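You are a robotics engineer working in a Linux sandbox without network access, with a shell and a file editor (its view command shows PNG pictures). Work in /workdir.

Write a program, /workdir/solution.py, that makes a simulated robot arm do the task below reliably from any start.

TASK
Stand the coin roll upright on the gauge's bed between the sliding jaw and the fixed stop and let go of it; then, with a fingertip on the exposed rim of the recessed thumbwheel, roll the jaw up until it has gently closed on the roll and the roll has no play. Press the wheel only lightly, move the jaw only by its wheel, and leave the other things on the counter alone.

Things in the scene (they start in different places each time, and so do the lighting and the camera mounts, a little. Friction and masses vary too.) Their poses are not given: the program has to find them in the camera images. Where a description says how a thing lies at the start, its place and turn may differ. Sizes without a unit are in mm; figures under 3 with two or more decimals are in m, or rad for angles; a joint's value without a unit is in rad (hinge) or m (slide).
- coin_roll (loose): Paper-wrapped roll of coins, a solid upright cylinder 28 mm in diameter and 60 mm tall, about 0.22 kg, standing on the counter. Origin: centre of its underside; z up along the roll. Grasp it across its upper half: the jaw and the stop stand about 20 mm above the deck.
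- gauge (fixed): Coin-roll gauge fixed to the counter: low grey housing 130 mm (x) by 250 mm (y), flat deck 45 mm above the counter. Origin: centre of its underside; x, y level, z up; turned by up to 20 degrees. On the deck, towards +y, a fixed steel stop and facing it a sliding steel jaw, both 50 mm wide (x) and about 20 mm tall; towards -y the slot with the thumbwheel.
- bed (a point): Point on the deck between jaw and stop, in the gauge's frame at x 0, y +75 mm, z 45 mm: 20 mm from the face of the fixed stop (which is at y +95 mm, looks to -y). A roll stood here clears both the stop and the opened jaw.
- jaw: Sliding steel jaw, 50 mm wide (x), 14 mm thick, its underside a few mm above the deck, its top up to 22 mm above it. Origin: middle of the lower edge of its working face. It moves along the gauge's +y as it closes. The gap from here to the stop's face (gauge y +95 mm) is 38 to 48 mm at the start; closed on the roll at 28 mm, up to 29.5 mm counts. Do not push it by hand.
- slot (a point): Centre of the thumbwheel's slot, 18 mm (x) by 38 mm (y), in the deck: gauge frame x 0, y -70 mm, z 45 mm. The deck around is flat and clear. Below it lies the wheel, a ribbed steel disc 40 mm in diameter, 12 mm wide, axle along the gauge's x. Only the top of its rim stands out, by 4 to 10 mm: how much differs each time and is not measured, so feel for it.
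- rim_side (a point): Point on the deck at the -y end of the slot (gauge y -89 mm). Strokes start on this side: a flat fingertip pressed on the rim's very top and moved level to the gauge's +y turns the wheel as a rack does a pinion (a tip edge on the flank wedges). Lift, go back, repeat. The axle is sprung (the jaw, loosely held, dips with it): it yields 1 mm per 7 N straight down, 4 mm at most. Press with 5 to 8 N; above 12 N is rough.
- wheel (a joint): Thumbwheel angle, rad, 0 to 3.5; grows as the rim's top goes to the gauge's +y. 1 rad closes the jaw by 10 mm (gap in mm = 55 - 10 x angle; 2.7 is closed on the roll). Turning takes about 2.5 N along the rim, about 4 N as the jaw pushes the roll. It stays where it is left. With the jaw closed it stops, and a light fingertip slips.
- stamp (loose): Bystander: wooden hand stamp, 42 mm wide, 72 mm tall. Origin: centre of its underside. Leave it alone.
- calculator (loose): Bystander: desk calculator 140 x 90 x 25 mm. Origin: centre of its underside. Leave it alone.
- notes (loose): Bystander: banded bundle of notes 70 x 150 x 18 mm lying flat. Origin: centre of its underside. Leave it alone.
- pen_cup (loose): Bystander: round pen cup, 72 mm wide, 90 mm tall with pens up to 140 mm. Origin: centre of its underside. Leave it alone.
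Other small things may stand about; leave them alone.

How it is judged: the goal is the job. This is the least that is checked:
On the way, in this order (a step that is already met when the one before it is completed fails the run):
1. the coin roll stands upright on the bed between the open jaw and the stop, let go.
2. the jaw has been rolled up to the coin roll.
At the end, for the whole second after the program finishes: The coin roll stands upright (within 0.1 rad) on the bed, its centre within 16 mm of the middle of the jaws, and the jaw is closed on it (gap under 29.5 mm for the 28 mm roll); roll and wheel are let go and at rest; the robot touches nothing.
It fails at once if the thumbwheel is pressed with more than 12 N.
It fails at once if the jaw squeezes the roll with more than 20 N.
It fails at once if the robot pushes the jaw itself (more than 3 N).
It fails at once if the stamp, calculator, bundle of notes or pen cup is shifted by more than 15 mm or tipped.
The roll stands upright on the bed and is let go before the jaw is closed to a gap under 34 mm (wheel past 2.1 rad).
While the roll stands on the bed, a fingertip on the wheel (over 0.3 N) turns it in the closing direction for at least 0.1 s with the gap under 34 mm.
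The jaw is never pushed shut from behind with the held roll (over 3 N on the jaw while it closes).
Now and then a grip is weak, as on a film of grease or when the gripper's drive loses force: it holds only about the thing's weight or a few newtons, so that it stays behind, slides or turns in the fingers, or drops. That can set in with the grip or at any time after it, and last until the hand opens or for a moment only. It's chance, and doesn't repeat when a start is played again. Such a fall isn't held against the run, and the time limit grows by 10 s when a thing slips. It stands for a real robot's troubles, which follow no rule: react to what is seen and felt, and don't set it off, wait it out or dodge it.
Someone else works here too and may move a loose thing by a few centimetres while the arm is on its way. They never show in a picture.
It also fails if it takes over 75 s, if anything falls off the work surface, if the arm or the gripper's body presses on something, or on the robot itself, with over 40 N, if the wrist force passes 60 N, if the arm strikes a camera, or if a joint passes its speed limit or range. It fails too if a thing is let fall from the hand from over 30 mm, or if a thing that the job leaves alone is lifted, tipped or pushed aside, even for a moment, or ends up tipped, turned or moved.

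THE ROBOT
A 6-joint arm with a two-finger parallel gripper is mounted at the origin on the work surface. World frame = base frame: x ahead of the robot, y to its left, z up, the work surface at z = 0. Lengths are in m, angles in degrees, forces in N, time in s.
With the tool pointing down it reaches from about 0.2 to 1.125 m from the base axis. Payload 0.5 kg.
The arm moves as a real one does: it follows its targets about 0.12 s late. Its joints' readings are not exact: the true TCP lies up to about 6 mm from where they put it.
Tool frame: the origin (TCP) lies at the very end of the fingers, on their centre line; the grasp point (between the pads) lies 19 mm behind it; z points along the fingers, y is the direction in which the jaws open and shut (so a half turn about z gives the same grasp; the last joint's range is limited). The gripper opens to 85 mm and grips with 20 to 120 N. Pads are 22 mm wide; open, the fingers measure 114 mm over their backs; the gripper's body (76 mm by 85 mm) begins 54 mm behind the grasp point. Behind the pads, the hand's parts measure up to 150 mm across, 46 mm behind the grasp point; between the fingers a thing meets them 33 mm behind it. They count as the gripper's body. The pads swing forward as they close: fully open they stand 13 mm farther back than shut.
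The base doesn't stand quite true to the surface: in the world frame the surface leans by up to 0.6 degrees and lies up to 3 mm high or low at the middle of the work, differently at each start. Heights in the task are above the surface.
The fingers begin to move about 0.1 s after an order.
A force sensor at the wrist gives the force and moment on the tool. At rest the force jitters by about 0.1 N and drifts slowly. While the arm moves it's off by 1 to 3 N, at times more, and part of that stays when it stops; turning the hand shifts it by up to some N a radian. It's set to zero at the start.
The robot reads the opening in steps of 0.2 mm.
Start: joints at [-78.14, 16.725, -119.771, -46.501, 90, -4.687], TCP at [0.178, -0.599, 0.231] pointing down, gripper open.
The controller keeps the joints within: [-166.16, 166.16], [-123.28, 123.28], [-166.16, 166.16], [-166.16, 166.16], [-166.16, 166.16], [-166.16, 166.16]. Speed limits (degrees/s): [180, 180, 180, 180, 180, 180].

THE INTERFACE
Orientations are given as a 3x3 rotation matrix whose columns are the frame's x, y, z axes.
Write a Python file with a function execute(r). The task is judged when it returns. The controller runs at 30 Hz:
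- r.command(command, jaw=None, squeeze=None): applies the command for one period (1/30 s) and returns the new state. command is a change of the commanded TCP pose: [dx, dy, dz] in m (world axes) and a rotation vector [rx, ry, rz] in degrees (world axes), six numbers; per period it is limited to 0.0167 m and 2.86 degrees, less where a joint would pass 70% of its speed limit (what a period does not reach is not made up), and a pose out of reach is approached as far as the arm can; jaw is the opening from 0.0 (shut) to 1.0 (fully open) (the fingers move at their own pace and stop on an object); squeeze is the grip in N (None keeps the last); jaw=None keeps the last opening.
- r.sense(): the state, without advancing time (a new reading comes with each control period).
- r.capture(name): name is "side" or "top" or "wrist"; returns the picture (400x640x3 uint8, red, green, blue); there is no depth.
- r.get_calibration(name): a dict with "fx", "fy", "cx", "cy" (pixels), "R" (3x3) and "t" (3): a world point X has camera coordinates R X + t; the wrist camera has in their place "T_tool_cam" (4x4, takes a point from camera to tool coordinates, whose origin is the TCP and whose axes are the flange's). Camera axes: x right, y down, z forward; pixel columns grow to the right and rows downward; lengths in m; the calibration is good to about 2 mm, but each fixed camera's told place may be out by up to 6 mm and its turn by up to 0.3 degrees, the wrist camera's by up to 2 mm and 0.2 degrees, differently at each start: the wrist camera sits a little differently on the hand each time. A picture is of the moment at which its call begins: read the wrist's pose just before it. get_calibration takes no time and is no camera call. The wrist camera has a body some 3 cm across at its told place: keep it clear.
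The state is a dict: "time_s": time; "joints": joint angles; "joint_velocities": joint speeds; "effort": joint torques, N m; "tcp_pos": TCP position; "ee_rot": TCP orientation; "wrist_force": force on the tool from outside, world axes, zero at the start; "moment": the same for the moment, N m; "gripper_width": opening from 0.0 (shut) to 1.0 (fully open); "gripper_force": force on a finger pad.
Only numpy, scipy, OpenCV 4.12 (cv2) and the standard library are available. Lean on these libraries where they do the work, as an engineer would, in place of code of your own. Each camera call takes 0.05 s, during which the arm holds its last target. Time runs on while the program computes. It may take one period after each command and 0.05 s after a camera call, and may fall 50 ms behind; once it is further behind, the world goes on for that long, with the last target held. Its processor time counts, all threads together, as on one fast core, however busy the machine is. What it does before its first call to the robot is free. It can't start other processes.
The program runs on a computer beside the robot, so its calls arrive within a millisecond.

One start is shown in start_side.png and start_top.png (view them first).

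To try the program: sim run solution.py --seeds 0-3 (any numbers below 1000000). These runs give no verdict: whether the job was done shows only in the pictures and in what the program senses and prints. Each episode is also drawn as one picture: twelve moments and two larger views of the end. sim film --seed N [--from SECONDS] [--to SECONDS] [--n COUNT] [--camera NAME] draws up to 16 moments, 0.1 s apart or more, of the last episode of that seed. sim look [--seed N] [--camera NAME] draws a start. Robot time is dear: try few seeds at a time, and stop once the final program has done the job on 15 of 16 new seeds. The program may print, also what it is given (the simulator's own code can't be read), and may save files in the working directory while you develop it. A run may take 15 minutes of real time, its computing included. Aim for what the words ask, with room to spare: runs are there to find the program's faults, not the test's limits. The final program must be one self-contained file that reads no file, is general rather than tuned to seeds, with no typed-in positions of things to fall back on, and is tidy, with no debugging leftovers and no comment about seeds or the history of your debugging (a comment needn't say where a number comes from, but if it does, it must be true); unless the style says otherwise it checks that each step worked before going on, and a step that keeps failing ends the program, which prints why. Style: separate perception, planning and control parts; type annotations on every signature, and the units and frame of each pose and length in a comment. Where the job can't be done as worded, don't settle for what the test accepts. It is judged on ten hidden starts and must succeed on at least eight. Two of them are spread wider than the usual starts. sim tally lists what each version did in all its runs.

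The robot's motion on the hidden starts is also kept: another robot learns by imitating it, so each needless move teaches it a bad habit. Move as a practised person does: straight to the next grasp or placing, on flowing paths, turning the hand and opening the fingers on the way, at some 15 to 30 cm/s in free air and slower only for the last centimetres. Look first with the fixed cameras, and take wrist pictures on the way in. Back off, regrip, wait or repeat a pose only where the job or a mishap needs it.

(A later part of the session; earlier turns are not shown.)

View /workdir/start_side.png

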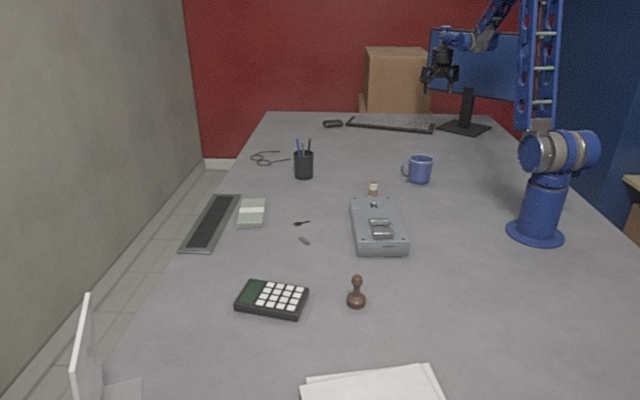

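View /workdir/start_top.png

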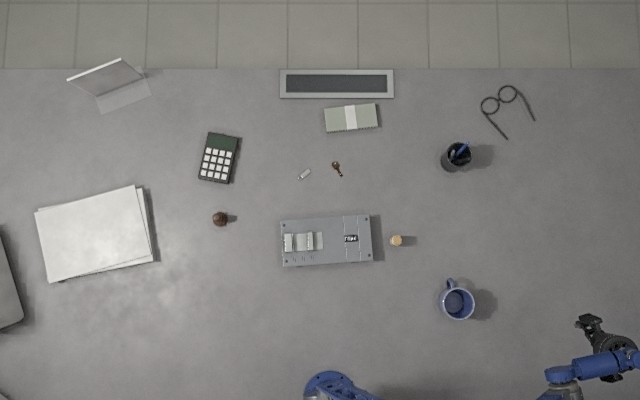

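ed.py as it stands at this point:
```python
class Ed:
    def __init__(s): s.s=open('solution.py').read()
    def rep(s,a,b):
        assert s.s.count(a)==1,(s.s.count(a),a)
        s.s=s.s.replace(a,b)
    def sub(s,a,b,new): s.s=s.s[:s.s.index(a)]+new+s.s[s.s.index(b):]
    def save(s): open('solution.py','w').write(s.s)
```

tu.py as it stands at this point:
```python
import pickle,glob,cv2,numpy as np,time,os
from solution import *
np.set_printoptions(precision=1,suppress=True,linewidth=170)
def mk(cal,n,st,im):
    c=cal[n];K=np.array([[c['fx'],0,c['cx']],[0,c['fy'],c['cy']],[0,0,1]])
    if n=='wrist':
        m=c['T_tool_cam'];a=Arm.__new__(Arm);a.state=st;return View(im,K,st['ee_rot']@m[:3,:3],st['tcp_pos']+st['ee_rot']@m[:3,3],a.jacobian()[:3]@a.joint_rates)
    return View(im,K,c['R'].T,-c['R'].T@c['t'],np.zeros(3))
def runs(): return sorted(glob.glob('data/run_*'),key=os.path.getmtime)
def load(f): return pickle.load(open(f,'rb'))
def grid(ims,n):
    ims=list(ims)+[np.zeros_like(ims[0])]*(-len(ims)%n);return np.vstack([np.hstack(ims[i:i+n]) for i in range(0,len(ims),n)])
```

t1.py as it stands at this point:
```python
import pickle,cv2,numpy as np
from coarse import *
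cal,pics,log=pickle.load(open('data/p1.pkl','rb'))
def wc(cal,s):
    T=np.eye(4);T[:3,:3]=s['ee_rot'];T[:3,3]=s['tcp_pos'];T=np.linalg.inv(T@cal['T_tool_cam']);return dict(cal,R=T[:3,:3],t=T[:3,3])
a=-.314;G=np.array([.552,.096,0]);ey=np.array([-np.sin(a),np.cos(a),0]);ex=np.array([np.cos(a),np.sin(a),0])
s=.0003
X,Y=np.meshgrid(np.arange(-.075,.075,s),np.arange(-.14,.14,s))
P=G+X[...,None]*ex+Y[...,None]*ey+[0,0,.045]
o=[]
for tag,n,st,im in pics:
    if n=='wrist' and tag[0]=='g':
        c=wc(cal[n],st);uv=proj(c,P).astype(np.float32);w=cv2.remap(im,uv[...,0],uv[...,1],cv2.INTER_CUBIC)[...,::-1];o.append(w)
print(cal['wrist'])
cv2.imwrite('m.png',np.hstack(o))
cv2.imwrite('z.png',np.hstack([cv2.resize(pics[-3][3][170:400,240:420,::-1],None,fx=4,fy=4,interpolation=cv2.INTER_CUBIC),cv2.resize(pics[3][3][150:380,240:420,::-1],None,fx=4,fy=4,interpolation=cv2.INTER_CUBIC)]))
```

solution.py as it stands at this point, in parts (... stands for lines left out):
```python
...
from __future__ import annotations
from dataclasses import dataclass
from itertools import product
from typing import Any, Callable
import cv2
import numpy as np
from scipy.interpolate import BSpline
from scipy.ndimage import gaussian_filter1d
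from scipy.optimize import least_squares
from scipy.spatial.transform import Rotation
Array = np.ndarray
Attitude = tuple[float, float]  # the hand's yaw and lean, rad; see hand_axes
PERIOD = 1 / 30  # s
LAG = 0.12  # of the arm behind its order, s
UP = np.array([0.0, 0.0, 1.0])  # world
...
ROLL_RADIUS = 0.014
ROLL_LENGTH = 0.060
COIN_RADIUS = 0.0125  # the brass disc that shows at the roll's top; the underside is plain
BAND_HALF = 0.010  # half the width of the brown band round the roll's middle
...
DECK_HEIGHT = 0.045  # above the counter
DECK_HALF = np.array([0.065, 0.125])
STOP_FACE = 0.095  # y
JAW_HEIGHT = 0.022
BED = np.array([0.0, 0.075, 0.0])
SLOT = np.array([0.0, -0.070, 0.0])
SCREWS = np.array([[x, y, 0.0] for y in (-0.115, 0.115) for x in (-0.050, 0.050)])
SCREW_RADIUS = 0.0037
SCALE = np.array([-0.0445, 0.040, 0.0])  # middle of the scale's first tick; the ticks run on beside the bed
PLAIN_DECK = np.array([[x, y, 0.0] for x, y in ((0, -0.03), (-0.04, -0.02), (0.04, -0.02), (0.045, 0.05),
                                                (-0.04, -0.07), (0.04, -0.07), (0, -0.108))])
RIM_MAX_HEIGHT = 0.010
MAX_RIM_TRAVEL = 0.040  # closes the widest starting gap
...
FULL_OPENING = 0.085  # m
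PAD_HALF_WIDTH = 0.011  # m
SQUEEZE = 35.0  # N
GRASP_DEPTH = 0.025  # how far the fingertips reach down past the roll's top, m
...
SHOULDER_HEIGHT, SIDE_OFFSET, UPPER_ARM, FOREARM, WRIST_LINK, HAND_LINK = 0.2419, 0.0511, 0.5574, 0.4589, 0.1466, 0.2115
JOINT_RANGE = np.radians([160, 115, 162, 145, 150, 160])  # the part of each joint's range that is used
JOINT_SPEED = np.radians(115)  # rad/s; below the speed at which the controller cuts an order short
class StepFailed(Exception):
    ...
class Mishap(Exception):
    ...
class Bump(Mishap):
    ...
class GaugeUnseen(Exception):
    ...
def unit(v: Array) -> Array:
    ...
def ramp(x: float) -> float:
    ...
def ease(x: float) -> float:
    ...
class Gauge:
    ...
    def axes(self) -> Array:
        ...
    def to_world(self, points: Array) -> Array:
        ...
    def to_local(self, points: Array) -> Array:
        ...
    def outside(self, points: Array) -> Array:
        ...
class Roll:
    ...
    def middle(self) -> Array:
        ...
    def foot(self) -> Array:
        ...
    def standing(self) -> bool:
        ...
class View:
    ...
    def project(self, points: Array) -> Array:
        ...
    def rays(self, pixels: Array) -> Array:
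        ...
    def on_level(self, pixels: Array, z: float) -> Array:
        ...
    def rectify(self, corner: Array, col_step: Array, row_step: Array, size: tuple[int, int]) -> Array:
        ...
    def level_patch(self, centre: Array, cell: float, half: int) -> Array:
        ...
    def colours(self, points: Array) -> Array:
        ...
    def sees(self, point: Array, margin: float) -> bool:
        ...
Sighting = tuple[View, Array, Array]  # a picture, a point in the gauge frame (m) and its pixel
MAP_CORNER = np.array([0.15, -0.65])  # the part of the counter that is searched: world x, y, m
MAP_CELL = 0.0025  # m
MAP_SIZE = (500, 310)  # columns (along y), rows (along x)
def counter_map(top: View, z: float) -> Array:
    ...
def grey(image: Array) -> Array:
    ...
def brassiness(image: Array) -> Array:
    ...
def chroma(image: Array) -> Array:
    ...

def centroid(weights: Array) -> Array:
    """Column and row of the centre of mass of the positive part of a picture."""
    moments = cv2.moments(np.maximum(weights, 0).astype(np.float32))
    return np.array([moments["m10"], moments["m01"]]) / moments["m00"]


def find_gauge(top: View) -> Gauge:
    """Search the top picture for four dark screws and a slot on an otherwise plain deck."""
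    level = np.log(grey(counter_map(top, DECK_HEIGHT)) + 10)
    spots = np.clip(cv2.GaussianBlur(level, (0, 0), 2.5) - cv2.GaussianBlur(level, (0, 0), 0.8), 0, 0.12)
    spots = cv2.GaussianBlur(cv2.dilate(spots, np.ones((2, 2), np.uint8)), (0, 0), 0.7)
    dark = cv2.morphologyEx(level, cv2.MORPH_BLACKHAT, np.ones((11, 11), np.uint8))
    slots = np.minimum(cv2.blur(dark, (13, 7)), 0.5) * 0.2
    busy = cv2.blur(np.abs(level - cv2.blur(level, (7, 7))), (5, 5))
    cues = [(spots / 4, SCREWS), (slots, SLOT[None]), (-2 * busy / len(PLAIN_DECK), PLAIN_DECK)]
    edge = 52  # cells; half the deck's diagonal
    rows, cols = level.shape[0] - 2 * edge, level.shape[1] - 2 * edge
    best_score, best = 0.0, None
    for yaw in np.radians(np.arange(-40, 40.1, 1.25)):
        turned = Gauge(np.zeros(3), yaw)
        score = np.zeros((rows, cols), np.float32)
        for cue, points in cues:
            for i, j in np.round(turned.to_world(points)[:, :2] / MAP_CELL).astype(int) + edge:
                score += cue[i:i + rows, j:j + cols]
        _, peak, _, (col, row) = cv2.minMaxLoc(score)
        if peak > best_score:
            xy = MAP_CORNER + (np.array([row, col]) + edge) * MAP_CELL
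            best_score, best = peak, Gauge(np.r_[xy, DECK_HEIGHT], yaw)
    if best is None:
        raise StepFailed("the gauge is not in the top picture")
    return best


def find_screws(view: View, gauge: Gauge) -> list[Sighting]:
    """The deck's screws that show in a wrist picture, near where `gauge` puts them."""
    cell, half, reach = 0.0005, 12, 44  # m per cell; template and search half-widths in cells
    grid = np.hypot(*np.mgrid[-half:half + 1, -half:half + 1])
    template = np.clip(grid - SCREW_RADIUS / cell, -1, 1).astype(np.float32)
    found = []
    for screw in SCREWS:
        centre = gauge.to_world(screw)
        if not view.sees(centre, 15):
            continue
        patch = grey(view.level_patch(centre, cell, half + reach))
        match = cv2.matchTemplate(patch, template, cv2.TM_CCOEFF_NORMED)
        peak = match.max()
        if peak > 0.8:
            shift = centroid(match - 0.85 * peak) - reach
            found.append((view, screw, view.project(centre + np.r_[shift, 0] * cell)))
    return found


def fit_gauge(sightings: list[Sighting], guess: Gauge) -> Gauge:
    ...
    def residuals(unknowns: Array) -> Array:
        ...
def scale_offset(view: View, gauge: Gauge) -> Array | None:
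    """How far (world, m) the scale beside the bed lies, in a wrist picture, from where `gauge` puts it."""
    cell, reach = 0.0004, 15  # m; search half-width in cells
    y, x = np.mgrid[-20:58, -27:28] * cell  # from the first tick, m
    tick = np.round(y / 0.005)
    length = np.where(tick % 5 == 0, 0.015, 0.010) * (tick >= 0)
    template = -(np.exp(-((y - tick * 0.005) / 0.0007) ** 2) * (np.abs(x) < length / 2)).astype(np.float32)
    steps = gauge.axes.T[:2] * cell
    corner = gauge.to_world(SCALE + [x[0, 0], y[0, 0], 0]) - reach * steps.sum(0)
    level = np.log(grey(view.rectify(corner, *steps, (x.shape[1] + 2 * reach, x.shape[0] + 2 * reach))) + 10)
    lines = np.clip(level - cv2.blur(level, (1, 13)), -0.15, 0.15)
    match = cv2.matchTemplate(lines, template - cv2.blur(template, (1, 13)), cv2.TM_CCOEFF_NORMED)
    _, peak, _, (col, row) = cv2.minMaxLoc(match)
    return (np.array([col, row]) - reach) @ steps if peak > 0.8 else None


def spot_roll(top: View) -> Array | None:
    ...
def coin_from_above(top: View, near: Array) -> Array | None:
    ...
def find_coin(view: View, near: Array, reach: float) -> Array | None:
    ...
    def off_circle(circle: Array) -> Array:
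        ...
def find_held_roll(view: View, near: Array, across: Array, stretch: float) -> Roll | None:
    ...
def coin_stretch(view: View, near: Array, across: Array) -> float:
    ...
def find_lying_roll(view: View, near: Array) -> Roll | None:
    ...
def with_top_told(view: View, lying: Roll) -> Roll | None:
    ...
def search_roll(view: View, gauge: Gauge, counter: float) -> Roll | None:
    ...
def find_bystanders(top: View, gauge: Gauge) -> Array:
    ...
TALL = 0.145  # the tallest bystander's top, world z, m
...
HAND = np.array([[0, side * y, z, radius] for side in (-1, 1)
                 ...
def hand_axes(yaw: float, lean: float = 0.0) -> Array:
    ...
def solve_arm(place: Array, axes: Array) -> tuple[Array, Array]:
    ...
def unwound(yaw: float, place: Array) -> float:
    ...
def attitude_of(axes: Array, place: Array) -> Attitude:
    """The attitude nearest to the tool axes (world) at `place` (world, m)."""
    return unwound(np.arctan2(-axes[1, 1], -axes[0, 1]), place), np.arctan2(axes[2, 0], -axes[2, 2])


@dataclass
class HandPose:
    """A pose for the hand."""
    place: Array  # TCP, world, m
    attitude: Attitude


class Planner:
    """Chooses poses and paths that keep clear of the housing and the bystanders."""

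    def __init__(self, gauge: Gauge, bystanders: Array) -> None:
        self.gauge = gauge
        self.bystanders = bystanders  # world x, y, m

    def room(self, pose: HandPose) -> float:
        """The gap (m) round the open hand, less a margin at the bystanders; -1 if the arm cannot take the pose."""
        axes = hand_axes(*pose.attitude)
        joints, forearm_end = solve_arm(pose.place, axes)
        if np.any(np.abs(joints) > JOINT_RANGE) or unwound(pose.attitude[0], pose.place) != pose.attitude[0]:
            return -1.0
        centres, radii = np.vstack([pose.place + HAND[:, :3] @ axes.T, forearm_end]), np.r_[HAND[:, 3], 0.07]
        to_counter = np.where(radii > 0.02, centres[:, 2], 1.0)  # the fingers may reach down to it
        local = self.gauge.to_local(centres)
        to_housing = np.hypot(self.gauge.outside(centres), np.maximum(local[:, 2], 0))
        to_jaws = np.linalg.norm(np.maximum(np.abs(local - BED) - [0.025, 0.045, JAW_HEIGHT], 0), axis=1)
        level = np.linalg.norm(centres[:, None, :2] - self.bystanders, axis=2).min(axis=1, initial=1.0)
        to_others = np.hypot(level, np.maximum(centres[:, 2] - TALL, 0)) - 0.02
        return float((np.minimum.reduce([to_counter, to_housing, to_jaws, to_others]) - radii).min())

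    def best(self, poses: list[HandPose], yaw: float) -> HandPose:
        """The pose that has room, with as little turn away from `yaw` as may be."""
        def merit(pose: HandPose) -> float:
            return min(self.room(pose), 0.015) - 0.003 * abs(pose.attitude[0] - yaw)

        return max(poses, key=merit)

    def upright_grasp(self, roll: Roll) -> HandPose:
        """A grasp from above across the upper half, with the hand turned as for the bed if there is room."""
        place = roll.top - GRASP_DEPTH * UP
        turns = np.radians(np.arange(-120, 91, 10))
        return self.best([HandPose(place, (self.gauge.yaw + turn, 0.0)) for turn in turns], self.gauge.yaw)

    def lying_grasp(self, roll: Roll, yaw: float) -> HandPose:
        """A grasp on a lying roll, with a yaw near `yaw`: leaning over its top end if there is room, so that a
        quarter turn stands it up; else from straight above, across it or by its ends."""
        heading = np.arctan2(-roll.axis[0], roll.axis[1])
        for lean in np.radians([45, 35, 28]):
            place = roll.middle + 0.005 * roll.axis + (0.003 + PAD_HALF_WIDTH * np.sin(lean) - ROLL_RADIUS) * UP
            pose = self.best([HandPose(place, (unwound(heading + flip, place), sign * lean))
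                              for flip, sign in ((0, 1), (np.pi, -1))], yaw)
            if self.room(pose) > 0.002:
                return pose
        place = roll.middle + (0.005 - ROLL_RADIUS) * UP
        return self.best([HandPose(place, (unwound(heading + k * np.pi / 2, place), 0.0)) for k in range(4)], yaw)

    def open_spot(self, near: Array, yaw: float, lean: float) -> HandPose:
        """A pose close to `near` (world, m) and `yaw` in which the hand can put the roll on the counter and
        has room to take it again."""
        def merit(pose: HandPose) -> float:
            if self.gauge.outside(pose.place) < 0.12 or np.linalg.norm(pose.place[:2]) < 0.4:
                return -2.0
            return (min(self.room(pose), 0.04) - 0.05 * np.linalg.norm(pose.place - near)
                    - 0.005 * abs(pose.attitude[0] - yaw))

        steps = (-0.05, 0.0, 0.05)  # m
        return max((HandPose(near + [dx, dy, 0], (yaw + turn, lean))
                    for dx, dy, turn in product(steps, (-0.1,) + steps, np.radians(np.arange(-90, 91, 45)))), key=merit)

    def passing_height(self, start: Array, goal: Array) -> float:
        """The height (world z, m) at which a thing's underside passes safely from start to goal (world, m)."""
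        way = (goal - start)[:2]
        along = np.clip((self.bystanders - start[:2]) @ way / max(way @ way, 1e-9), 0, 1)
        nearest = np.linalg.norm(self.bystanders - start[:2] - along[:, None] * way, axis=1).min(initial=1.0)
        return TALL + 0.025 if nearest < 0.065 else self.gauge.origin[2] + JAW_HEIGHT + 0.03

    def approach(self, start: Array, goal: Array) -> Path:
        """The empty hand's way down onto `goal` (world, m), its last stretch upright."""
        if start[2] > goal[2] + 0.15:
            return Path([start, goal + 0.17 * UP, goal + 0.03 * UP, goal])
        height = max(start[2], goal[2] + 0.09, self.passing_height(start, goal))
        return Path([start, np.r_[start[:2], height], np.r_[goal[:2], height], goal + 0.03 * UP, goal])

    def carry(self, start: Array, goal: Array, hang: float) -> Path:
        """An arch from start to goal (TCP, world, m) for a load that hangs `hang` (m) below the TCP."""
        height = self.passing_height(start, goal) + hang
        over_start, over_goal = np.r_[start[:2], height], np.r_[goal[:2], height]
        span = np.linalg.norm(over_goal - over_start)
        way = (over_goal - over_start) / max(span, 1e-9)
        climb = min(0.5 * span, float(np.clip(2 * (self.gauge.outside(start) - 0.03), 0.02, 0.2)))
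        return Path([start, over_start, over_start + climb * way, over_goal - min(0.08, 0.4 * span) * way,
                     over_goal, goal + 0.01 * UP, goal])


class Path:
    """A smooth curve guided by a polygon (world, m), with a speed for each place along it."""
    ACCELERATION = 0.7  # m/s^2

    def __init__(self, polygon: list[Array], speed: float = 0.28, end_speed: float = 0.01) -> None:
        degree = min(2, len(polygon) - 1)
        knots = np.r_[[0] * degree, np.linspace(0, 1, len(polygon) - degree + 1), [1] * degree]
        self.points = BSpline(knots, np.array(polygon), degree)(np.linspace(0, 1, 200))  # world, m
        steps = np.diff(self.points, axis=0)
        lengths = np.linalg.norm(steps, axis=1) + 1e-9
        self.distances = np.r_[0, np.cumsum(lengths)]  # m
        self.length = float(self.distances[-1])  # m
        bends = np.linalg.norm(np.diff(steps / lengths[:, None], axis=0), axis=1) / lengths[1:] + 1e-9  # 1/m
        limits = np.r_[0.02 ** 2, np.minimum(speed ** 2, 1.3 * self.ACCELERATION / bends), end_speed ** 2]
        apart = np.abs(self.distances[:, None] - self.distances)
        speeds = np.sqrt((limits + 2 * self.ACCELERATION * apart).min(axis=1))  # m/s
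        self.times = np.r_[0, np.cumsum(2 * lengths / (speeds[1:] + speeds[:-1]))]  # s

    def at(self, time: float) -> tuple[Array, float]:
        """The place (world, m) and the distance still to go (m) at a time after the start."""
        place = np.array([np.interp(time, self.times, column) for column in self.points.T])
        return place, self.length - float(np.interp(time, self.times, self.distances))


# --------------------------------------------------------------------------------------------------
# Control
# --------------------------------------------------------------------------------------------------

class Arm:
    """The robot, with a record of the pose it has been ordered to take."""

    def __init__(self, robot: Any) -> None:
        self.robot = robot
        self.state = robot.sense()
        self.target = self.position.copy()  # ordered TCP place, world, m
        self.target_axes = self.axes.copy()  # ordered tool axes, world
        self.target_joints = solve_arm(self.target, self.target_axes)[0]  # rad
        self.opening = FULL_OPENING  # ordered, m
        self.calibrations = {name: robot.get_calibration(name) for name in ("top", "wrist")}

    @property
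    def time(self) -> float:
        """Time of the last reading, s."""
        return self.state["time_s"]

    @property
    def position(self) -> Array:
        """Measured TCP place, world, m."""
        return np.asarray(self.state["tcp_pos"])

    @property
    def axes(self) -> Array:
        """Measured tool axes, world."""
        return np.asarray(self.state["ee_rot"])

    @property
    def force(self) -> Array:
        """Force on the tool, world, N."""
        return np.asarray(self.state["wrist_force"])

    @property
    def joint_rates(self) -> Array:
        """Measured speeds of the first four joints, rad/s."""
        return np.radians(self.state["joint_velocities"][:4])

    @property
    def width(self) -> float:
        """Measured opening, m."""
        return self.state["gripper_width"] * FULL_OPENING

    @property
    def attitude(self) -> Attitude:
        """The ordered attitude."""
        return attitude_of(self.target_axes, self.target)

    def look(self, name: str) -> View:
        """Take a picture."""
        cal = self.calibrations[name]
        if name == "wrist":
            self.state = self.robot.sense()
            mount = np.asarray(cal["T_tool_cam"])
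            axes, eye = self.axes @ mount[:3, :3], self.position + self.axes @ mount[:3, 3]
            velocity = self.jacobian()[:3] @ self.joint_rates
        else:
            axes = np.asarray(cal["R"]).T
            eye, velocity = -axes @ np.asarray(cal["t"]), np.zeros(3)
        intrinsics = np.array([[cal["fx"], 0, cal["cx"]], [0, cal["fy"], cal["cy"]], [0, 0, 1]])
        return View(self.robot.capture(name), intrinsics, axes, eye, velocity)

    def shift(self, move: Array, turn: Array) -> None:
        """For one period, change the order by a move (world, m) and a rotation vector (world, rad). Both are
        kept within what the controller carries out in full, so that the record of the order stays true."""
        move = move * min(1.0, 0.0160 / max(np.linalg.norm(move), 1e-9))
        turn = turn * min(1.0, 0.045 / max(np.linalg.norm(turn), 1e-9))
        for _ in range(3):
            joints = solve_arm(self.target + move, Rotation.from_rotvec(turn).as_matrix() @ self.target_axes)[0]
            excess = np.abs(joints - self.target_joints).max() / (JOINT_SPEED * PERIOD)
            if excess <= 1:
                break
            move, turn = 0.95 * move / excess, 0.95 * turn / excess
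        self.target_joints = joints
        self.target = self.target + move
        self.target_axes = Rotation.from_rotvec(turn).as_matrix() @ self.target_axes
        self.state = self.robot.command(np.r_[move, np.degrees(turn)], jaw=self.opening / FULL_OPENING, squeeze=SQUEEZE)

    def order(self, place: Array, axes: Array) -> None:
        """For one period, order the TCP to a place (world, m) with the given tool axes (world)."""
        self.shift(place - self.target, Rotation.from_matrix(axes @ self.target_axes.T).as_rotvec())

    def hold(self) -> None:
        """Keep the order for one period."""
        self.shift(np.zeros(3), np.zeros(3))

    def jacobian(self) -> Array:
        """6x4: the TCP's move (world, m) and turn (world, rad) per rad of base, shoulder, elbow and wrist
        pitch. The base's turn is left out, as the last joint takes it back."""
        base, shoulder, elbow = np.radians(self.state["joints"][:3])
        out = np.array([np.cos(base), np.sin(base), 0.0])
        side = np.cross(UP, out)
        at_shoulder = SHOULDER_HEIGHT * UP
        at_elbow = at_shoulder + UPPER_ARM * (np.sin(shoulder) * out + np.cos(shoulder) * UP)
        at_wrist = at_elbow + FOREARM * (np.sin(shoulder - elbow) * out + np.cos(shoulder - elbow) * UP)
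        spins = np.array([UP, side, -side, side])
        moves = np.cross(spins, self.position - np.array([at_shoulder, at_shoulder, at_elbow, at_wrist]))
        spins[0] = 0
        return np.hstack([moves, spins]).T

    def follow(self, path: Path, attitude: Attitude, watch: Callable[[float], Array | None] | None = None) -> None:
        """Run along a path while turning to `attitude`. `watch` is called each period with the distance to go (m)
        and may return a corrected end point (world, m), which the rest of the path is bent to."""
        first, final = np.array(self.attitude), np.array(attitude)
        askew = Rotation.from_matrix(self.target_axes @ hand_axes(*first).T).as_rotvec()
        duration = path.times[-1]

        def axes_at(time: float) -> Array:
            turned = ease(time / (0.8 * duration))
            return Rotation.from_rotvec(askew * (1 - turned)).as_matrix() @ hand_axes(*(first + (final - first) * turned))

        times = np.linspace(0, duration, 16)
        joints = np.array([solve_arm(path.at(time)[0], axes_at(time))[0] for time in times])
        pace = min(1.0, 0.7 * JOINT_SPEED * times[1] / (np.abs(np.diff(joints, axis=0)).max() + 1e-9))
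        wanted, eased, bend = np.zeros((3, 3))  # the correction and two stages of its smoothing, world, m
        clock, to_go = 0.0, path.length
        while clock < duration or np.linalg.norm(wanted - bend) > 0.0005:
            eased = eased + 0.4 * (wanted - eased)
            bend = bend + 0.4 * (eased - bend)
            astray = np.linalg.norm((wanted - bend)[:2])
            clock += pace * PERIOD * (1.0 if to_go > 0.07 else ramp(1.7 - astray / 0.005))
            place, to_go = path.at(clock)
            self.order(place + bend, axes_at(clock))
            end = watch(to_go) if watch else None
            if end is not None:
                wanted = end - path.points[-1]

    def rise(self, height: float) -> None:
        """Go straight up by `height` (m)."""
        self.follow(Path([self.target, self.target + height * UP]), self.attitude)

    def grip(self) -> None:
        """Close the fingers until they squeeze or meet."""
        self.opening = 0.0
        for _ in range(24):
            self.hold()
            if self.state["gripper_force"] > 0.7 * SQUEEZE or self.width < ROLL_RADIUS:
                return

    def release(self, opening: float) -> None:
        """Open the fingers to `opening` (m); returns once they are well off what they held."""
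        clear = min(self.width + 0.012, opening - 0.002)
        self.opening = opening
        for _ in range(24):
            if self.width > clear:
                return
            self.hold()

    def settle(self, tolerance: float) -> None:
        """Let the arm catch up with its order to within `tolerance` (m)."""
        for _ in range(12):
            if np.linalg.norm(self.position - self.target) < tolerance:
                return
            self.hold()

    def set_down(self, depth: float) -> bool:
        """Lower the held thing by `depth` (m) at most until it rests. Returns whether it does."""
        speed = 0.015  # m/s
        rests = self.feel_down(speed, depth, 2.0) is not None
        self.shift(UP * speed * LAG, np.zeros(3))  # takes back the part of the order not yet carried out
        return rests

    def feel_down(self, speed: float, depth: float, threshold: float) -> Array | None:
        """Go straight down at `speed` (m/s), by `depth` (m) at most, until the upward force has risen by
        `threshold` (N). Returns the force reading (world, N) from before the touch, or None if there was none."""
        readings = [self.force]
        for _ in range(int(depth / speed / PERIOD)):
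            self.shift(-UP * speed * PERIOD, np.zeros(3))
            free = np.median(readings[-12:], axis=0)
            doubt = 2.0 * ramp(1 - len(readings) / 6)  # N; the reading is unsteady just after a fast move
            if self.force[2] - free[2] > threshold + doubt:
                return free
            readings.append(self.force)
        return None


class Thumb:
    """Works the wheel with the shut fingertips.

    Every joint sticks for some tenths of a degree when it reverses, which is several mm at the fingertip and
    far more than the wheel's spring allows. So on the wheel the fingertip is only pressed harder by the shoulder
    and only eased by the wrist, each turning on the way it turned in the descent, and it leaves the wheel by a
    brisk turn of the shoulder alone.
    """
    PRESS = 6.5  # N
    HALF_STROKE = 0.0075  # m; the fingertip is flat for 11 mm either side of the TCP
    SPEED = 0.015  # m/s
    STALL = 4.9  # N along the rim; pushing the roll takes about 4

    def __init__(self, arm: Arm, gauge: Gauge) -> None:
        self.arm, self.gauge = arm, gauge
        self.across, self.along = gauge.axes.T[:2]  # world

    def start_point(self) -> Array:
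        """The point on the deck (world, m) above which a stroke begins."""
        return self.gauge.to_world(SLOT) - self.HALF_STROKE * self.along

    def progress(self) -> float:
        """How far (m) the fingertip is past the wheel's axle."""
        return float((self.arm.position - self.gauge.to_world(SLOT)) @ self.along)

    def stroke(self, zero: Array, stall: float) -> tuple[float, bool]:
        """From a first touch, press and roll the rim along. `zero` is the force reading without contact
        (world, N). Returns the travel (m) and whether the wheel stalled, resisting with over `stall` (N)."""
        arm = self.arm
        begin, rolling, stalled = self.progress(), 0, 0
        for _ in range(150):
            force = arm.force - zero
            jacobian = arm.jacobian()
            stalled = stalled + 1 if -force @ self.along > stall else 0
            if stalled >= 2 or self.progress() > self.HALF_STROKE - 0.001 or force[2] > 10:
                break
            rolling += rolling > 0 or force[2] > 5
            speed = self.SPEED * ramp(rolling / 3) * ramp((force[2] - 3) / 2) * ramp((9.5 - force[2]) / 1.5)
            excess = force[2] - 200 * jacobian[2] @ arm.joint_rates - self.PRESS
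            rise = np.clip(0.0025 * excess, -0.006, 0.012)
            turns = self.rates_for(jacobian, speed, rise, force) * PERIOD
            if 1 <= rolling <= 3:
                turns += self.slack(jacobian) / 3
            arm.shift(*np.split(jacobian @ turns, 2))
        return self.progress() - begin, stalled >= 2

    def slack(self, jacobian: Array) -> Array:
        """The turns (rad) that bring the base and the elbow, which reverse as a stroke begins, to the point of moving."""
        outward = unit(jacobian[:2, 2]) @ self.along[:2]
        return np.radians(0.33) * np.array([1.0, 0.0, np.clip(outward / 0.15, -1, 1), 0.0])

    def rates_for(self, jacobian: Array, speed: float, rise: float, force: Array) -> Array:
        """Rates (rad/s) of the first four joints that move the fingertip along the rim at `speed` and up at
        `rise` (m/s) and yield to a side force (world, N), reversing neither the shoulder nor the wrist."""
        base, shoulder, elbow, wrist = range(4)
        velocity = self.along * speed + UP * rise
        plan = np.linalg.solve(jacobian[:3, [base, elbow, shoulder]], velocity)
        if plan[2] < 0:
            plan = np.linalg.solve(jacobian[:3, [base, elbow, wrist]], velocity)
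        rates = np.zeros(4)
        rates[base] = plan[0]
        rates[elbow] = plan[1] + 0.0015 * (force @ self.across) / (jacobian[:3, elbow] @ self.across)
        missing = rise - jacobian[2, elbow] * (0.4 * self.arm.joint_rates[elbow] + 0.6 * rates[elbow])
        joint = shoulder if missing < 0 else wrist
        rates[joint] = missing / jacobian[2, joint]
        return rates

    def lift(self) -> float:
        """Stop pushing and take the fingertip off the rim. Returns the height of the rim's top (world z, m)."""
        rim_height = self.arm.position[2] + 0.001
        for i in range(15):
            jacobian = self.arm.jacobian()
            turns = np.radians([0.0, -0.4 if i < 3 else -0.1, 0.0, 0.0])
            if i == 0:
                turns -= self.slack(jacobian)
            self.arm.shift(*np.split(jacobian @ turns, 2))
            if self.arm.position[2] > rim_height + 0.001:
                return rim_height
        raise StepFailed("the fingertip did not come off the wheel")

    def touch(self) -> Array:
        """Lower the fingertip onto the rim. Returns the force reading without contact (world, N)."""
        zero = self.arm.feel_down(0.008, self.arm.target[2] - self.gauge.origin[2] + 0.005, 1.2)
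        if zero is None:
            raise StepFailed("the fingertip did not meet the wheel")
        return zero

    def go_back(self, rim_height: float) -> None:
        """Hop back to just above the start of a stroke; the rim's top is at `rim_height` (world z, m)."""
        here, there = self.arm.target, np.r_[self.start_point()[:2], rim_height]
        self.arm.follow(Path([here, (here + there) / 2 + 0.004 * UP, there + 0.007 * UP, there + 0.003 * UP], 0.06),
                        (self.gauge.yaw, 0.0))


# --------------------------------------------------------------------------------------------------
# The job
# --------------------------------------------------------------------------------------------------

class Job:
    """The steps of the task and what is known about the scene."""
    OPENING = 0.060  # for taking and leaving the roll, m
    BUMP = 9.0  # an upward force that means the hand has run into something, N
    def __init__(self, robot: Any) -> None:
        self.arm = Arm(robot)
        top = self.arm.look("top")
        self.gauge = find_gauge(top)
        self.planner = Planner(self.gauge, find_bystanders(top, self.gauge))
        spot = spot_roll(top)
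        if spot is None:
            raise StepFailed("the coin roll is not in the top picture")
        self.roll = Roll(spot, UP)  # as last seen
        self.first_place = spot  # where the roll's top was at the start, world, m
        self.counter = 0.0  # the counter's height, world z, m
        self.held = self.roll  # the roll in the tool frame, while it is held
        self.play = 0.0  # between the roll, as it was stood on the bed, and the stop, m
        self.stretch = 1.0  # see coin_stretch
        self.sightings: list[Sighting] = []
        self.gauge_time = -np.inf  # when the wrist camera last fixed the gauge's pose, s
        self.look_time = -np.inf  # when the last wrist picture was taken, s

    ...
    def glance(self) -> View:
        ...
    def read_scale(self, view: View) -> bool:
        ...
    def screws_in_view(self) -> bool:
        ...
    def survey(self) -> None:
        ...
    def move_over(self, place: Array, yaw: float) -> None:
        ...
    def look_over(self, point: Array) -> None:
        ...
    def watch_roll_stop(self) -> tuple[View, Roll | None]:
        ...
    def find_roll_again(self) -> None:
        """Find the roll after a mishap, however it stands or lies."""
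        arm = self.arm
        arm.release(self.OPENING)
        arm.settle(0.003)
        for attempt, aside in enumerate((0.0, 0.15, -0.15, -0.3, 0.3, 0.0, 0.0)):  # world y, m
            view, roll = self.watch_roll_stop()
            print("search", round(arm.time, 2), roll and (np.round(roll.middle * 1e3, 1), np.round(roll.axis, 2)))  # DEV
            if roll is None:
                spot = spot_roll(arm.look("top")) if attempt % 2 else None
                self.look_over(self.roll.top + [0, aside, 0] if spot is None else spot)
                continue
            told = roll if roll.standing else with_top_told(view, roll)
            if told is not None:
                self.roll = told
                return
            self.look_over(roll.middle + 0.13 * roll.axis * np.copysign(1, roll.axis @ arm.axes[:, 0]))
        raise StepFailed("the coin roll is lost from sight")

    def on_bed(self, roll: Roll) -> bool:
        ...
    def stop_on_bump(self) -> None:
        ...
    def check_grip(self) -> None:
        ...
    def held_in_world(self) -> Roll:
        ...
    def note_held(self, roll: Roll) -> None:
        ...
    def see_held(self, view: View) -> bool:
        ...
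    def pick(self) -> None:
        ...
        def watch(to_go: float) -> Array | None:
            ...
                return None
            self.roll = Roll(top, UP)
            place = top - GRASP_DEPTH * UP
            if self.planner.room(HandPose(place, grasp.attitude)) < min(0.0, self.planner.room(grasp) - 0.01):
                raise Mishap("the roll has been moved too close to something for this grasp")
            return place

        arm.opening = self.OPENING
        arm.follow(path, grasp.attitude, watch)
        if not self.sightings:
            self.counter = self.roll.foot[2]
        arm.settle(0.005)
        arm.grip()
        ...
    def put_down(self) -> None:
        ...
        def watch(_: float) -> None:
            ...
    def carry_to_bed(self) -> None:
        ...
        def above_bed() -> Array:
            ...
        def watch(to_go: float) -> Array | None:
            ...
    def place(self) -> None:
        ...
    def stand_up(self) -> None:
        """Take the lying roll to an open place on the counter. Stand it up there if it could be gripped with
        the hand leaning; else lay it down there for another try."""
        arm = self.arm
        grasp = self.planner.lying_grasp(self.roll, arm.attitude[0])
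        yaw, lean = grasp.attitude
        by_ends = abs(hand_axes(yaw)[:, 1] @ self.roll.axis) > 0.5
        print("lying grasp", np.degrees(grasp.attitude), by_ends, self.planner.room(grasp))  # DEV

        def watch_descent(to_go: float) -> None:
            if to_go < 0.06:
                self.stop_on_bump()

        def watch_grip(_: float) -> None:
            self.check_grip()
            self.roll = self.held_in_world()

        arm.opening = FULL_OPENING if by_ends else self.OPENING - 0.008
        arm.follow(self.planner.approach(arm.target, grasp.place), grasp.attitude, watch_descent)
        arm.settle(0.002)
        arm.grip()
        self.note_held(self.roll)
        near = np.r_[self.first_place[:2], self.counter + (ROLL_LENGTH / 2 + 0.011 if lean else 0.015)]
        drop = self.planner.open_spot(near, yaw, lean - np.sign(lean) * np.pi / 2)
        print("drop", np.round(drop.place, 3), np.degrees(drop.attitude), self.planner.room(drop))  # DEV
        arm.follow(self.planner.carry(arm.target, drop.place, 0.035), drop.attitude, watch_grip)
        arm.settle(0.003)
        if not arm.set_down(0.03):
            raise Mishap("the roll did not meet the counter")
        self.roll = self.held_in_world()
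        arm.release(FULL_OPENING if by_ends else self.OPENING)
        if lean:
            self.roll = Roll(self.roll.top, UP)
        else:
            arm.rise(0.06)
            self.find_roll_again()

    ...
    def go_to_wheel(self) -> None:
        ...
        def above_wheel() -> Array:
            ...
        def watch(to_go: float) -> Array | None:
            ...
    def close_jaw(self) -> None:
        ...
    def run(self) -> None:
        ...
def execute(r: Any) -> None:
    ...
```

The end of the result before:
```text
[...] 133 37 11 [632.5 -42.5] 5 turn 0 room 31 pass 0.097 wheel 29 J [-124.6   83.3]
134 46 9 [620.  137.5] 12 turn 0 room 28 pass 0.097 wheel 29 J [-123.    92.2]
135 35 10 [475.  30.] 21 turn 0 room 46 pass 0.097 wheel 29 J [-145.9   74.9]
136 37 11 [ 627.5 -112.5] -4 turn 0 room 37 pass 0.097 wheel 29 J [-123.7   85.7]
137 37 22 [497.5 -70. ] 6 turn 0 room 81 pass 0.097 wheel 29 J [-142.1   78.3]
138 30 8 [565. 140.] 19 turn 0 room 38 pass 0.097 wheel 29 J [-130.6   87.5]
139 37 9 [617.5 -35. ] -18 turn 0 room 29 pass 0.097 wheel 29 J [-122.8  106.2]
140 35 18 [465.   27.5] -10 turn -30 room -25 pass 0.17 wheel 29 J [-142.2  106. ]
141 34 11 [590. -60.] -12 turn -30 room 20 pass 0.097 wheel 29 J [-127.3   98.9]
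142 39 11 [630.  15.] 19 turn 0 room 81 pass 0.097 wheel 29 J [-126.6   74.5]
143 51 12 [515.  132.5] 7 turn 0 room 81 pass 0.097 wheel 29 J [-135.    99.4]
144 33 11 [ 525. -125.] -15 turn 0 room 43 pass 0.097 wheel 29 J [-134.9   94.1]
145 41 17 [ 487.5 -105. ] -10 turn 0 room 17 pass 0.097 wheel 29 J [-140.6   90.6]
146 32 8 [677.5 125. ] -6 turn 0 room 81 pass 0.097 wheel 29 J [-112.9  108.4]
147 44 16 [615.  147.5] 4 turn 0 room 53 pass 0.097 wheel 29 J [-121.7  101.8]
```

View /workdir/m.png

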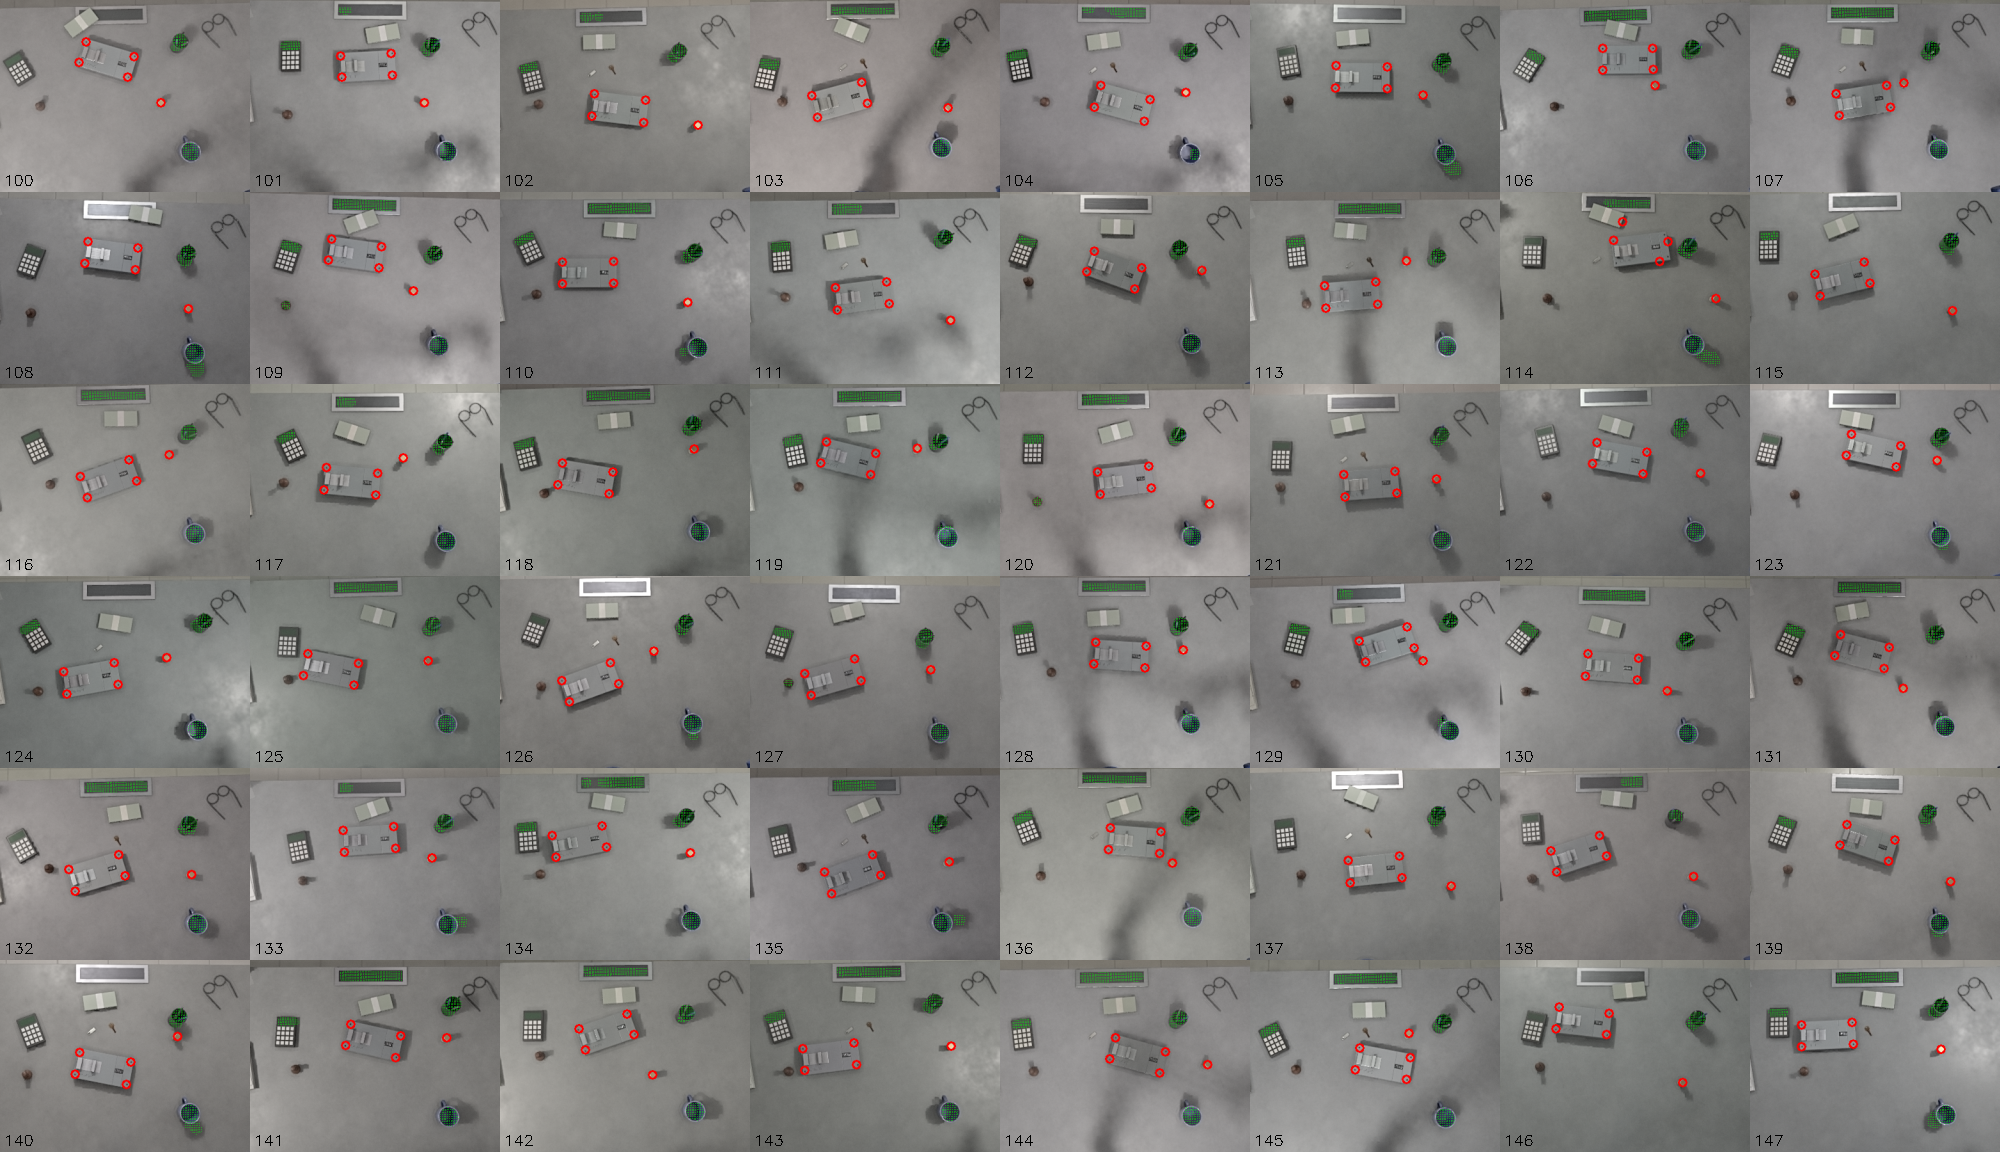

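```bash
cd /workdir; python3 - <<'E'
from ed import Ed
e=Ed()
e.rep('''    spots = np.clip(cv2.GaussianBlur(level, (0, 0), 2.5) - cv2.GaussianBlur(level, (0, 0), 0.8), 0, 0.12)
''','''    smooth = cv2.GaussianBlur(level, (0, 0), 0.6)
    ring = (np.abs(np.hypot(*np.mgrid[-3:4, -3:4]) - 2.7) < 0.5).astype(np.uint8)
    spots = np.clip(cv2.erode(smooth, ring) - smooth, 0, 0.12)  # darker than everything round them
''')
e.rep("0.5) * 0.2","0.5) * 0.12")
e.rep("(-2 * busy /","(-busy /")
e.sub("    def room(","        axes = hand_axes(*pose",'''    def gaps(self, pose: HandPose) -> Array:
        """The gap (m) round each part of the open hand, less a margin at the bystanders; -1 if the arm cannot
        take the pose."""
''')
e.rep("            return -1.0\n        centres","            return np.array([-1.0])\n        centres")
e.rep('''        return float((np.minimum.reduce([to_counter, to_housing, to_jaws, to_others]) - radii).min())
''','''        return np.minimum.reduce([to_counter, to_housing, to_jaws, to_others]) - radii

    def room(self, pose: HandPose) -> float:
        """The least of the gaps round the hand, m."""
        return float(self.gaps(pose).min())
''')
e.rep("return min(self.room(pose), 0.015) - 0.003 * abs","return np.minimum(self.gaps(pose) - 0.012, 0).sum() - 0.003 * abs")
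e.sub("    def passing_height(","    def carry(",'''    def nearest_bystander(self, start: Array, goal: Array) -> float:
        """The least level distance (m) from a bystander to the line from start to goal (world, m)."""
        way = (goal - start)[:2]
        along = np.clip((self.bystanders - start[:2]) @ way / max(way @ way, 1e-9), 0, 1)
        return float(np.linalg.norm(self.bystanders - start[:2] - along[:, None] * way, axis=1).min(initial=1.0))

    def passing_height(self, start: Array, goal: Array) -> float:
        """The height (world z, m) at which a thing's underside passes safely from start to goal (world, m)."""
        if self.nearest_bystander(start, goal) < 0.065:
            return TALL + 0.025
        return self.gauge.origin[2] + JAW_HEIGHT + 0.03

    def approach(self, start: Array, goal: Array) -> Path:
        """The empty hand's way down onto `goal` (world, m). Its last stretch is upright, from above the
        bystanders if one is near."""
        crowded = self.nearest_bystander(goal + 0.08 * unit(start - goal), goal) < 0.08
        entry = goal + (0.11 if crowded else 0.03) * UP
        if start[2] > goal[2] + 0.15:
            return Path([start, goal + 0.17 * UP, entry, goal])
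        height = max(start[2], entry[2] + 0.05, self.passing_height(start, goal))
        return Path([start, np.r_[start[:2], height], np.r_[goal[:2], height], entry, goal])

''')
e.rep('''        climb = min(0.5 * span, float(np.clip(2 * (self.gauge.outside(start) - 0.03), 0.02, 0.2)))
''','''        free = min(self.gauge.outside(start) - 0.03, self.nearest_bystander(start, start + 0.05 * way) - 0.04)
        climb = min(0.5 * span, float(np.clip(2 * free, 0.02, 0.2)))  # how far along the way the rise may last, m
''')
e.rep("(0.8 * duration)","(0.7 * duration)")
e.rep("OPENING = 0.060 ","OPENING = 0.056 ");e.rep("self.OPENING - 0.008","self.OPENING")
e.save()
E
python3 - <<'E'
from tu import *
import solution
src=open('solution.py').read();fn=src[src.index("def find_gauge"):src.index("def find_screws")]
d=dict(vars(solution));exec(fn.replace("    best_score, best =","    M=np.full((rows,cols),-9,np.float32)\n    best_score, best =").replace("        _, peak, _","        M=np.maximum(M,score)\n        _, peak, _").replace("    return best","    cv2.circle(M,cv2.minMaxLoc(M)[3],8,-9,-1);return best,best_score,M.max()"),d)
cal,pics,log=load('data/p1.pkl');R=[]
ims=[(i,cv2.imread(f'looks/{i}.png')[...,::-1].copy()) for i in range(100,148)]+[(f[9:-4],load(f)[1][0][2]) for f in runs()]
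for i,im in ims:
    v=mk(cal,'top',None,im);g,a,b=d['find_gauge'](v);R.append((round(a/max(b,1e-3),2),round(a,3),i,g.origin[:2].round(3).tolist(),round(np.degrees(g.yaw))))
    r=spot_roll(v);P=Planner(g,find_bystanders(v,g));h=P.upright_grasp(Roll(r,UP))
    if abs(h.attitude[0]-g.yaw)>.01:print(i,round(np.degrees(h.attitude[0]-g.yaw)),P.gaps(h)*1e3)
for r in sorted(R,key=lambda r:r[0])[:8]+[r for r in R if r[2]==114]:print(r)
E
```

```text
116 -20 [ 46.7  43.7  32.   80.8  81.7  80.6  24.3  39.4  64.7  13.1 168. ]
118 -100 [ 26.6  25.4  18.4  47.5  47.6  43.7  -4.9  15.6  47.4  98.1 125.2]
119 -20 [ 36.2  36.4  33.9  23.4  22.8  17.8 -12.7   9.8  43.6  -9.  115.5]
123 -120 [ 26.1  25.3  18.5  38.7  39.4  36.1 -12.7   9.8  43.6  92.4 124.2]
128 -90 [ 35.   32.1  19.4  57.4  58.   55.7   4.2  22.6  52.3 107.5 111.7]
133 -90 [ 17.2  24.5  42.7  17.2  24.5  42.7  60.1 101.9 140.7 147.6 122.6]
140 -120 [ 11.5  11.2   7.8  18.2  18.1  14.9 -25.1   1.6  38.3  79.9 114.3]
15070918 10 [ 36.7  32.6  17.5  81.8  82.9  81.   22.2  37.5  63.3  19.1 112.8]
15406305 -20 [ 69.2  67.   57.1  93.1  93.3  81.   41.8  54.7  76.8  13.4 154.4]
16048117 30 [37.6 33.6 18.9 87.7 89.1 81.  23.9 39.  64.5 24.4 85.7]
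16050941 -20 [ 36.8  33.   19.1  79.3  80.6  80.1  18.3  34.3  60.9  11.  163.9]
16074013 -100 [ 26.   23.3  12.6  57.6  57.8  55.2   4.7  23.   52.6 102.5 126.2]
(25.98, 0.026, 116, [0.46, 0.312], 40)
(26.75, 0.027, 133, [0.662, -0.31], 40)
(27.47, 0.027, 142, [0.473, 0.355], 40)
(30.09, 0.03, 125, [0.54, 0.13], 40)
(31.67, 0.032, 127, [0.715, 0.095], 40)
(32.29, 0.032, 144, [0.54, -0.12], 40)
(32.49, 0.032, 130, [0.382, 0.41], 40)
(32.67, 0.033, 138, [0.545, 0.127], 40)
(37.4, 0.037, 114, [0.418, 0.322], 40)
```

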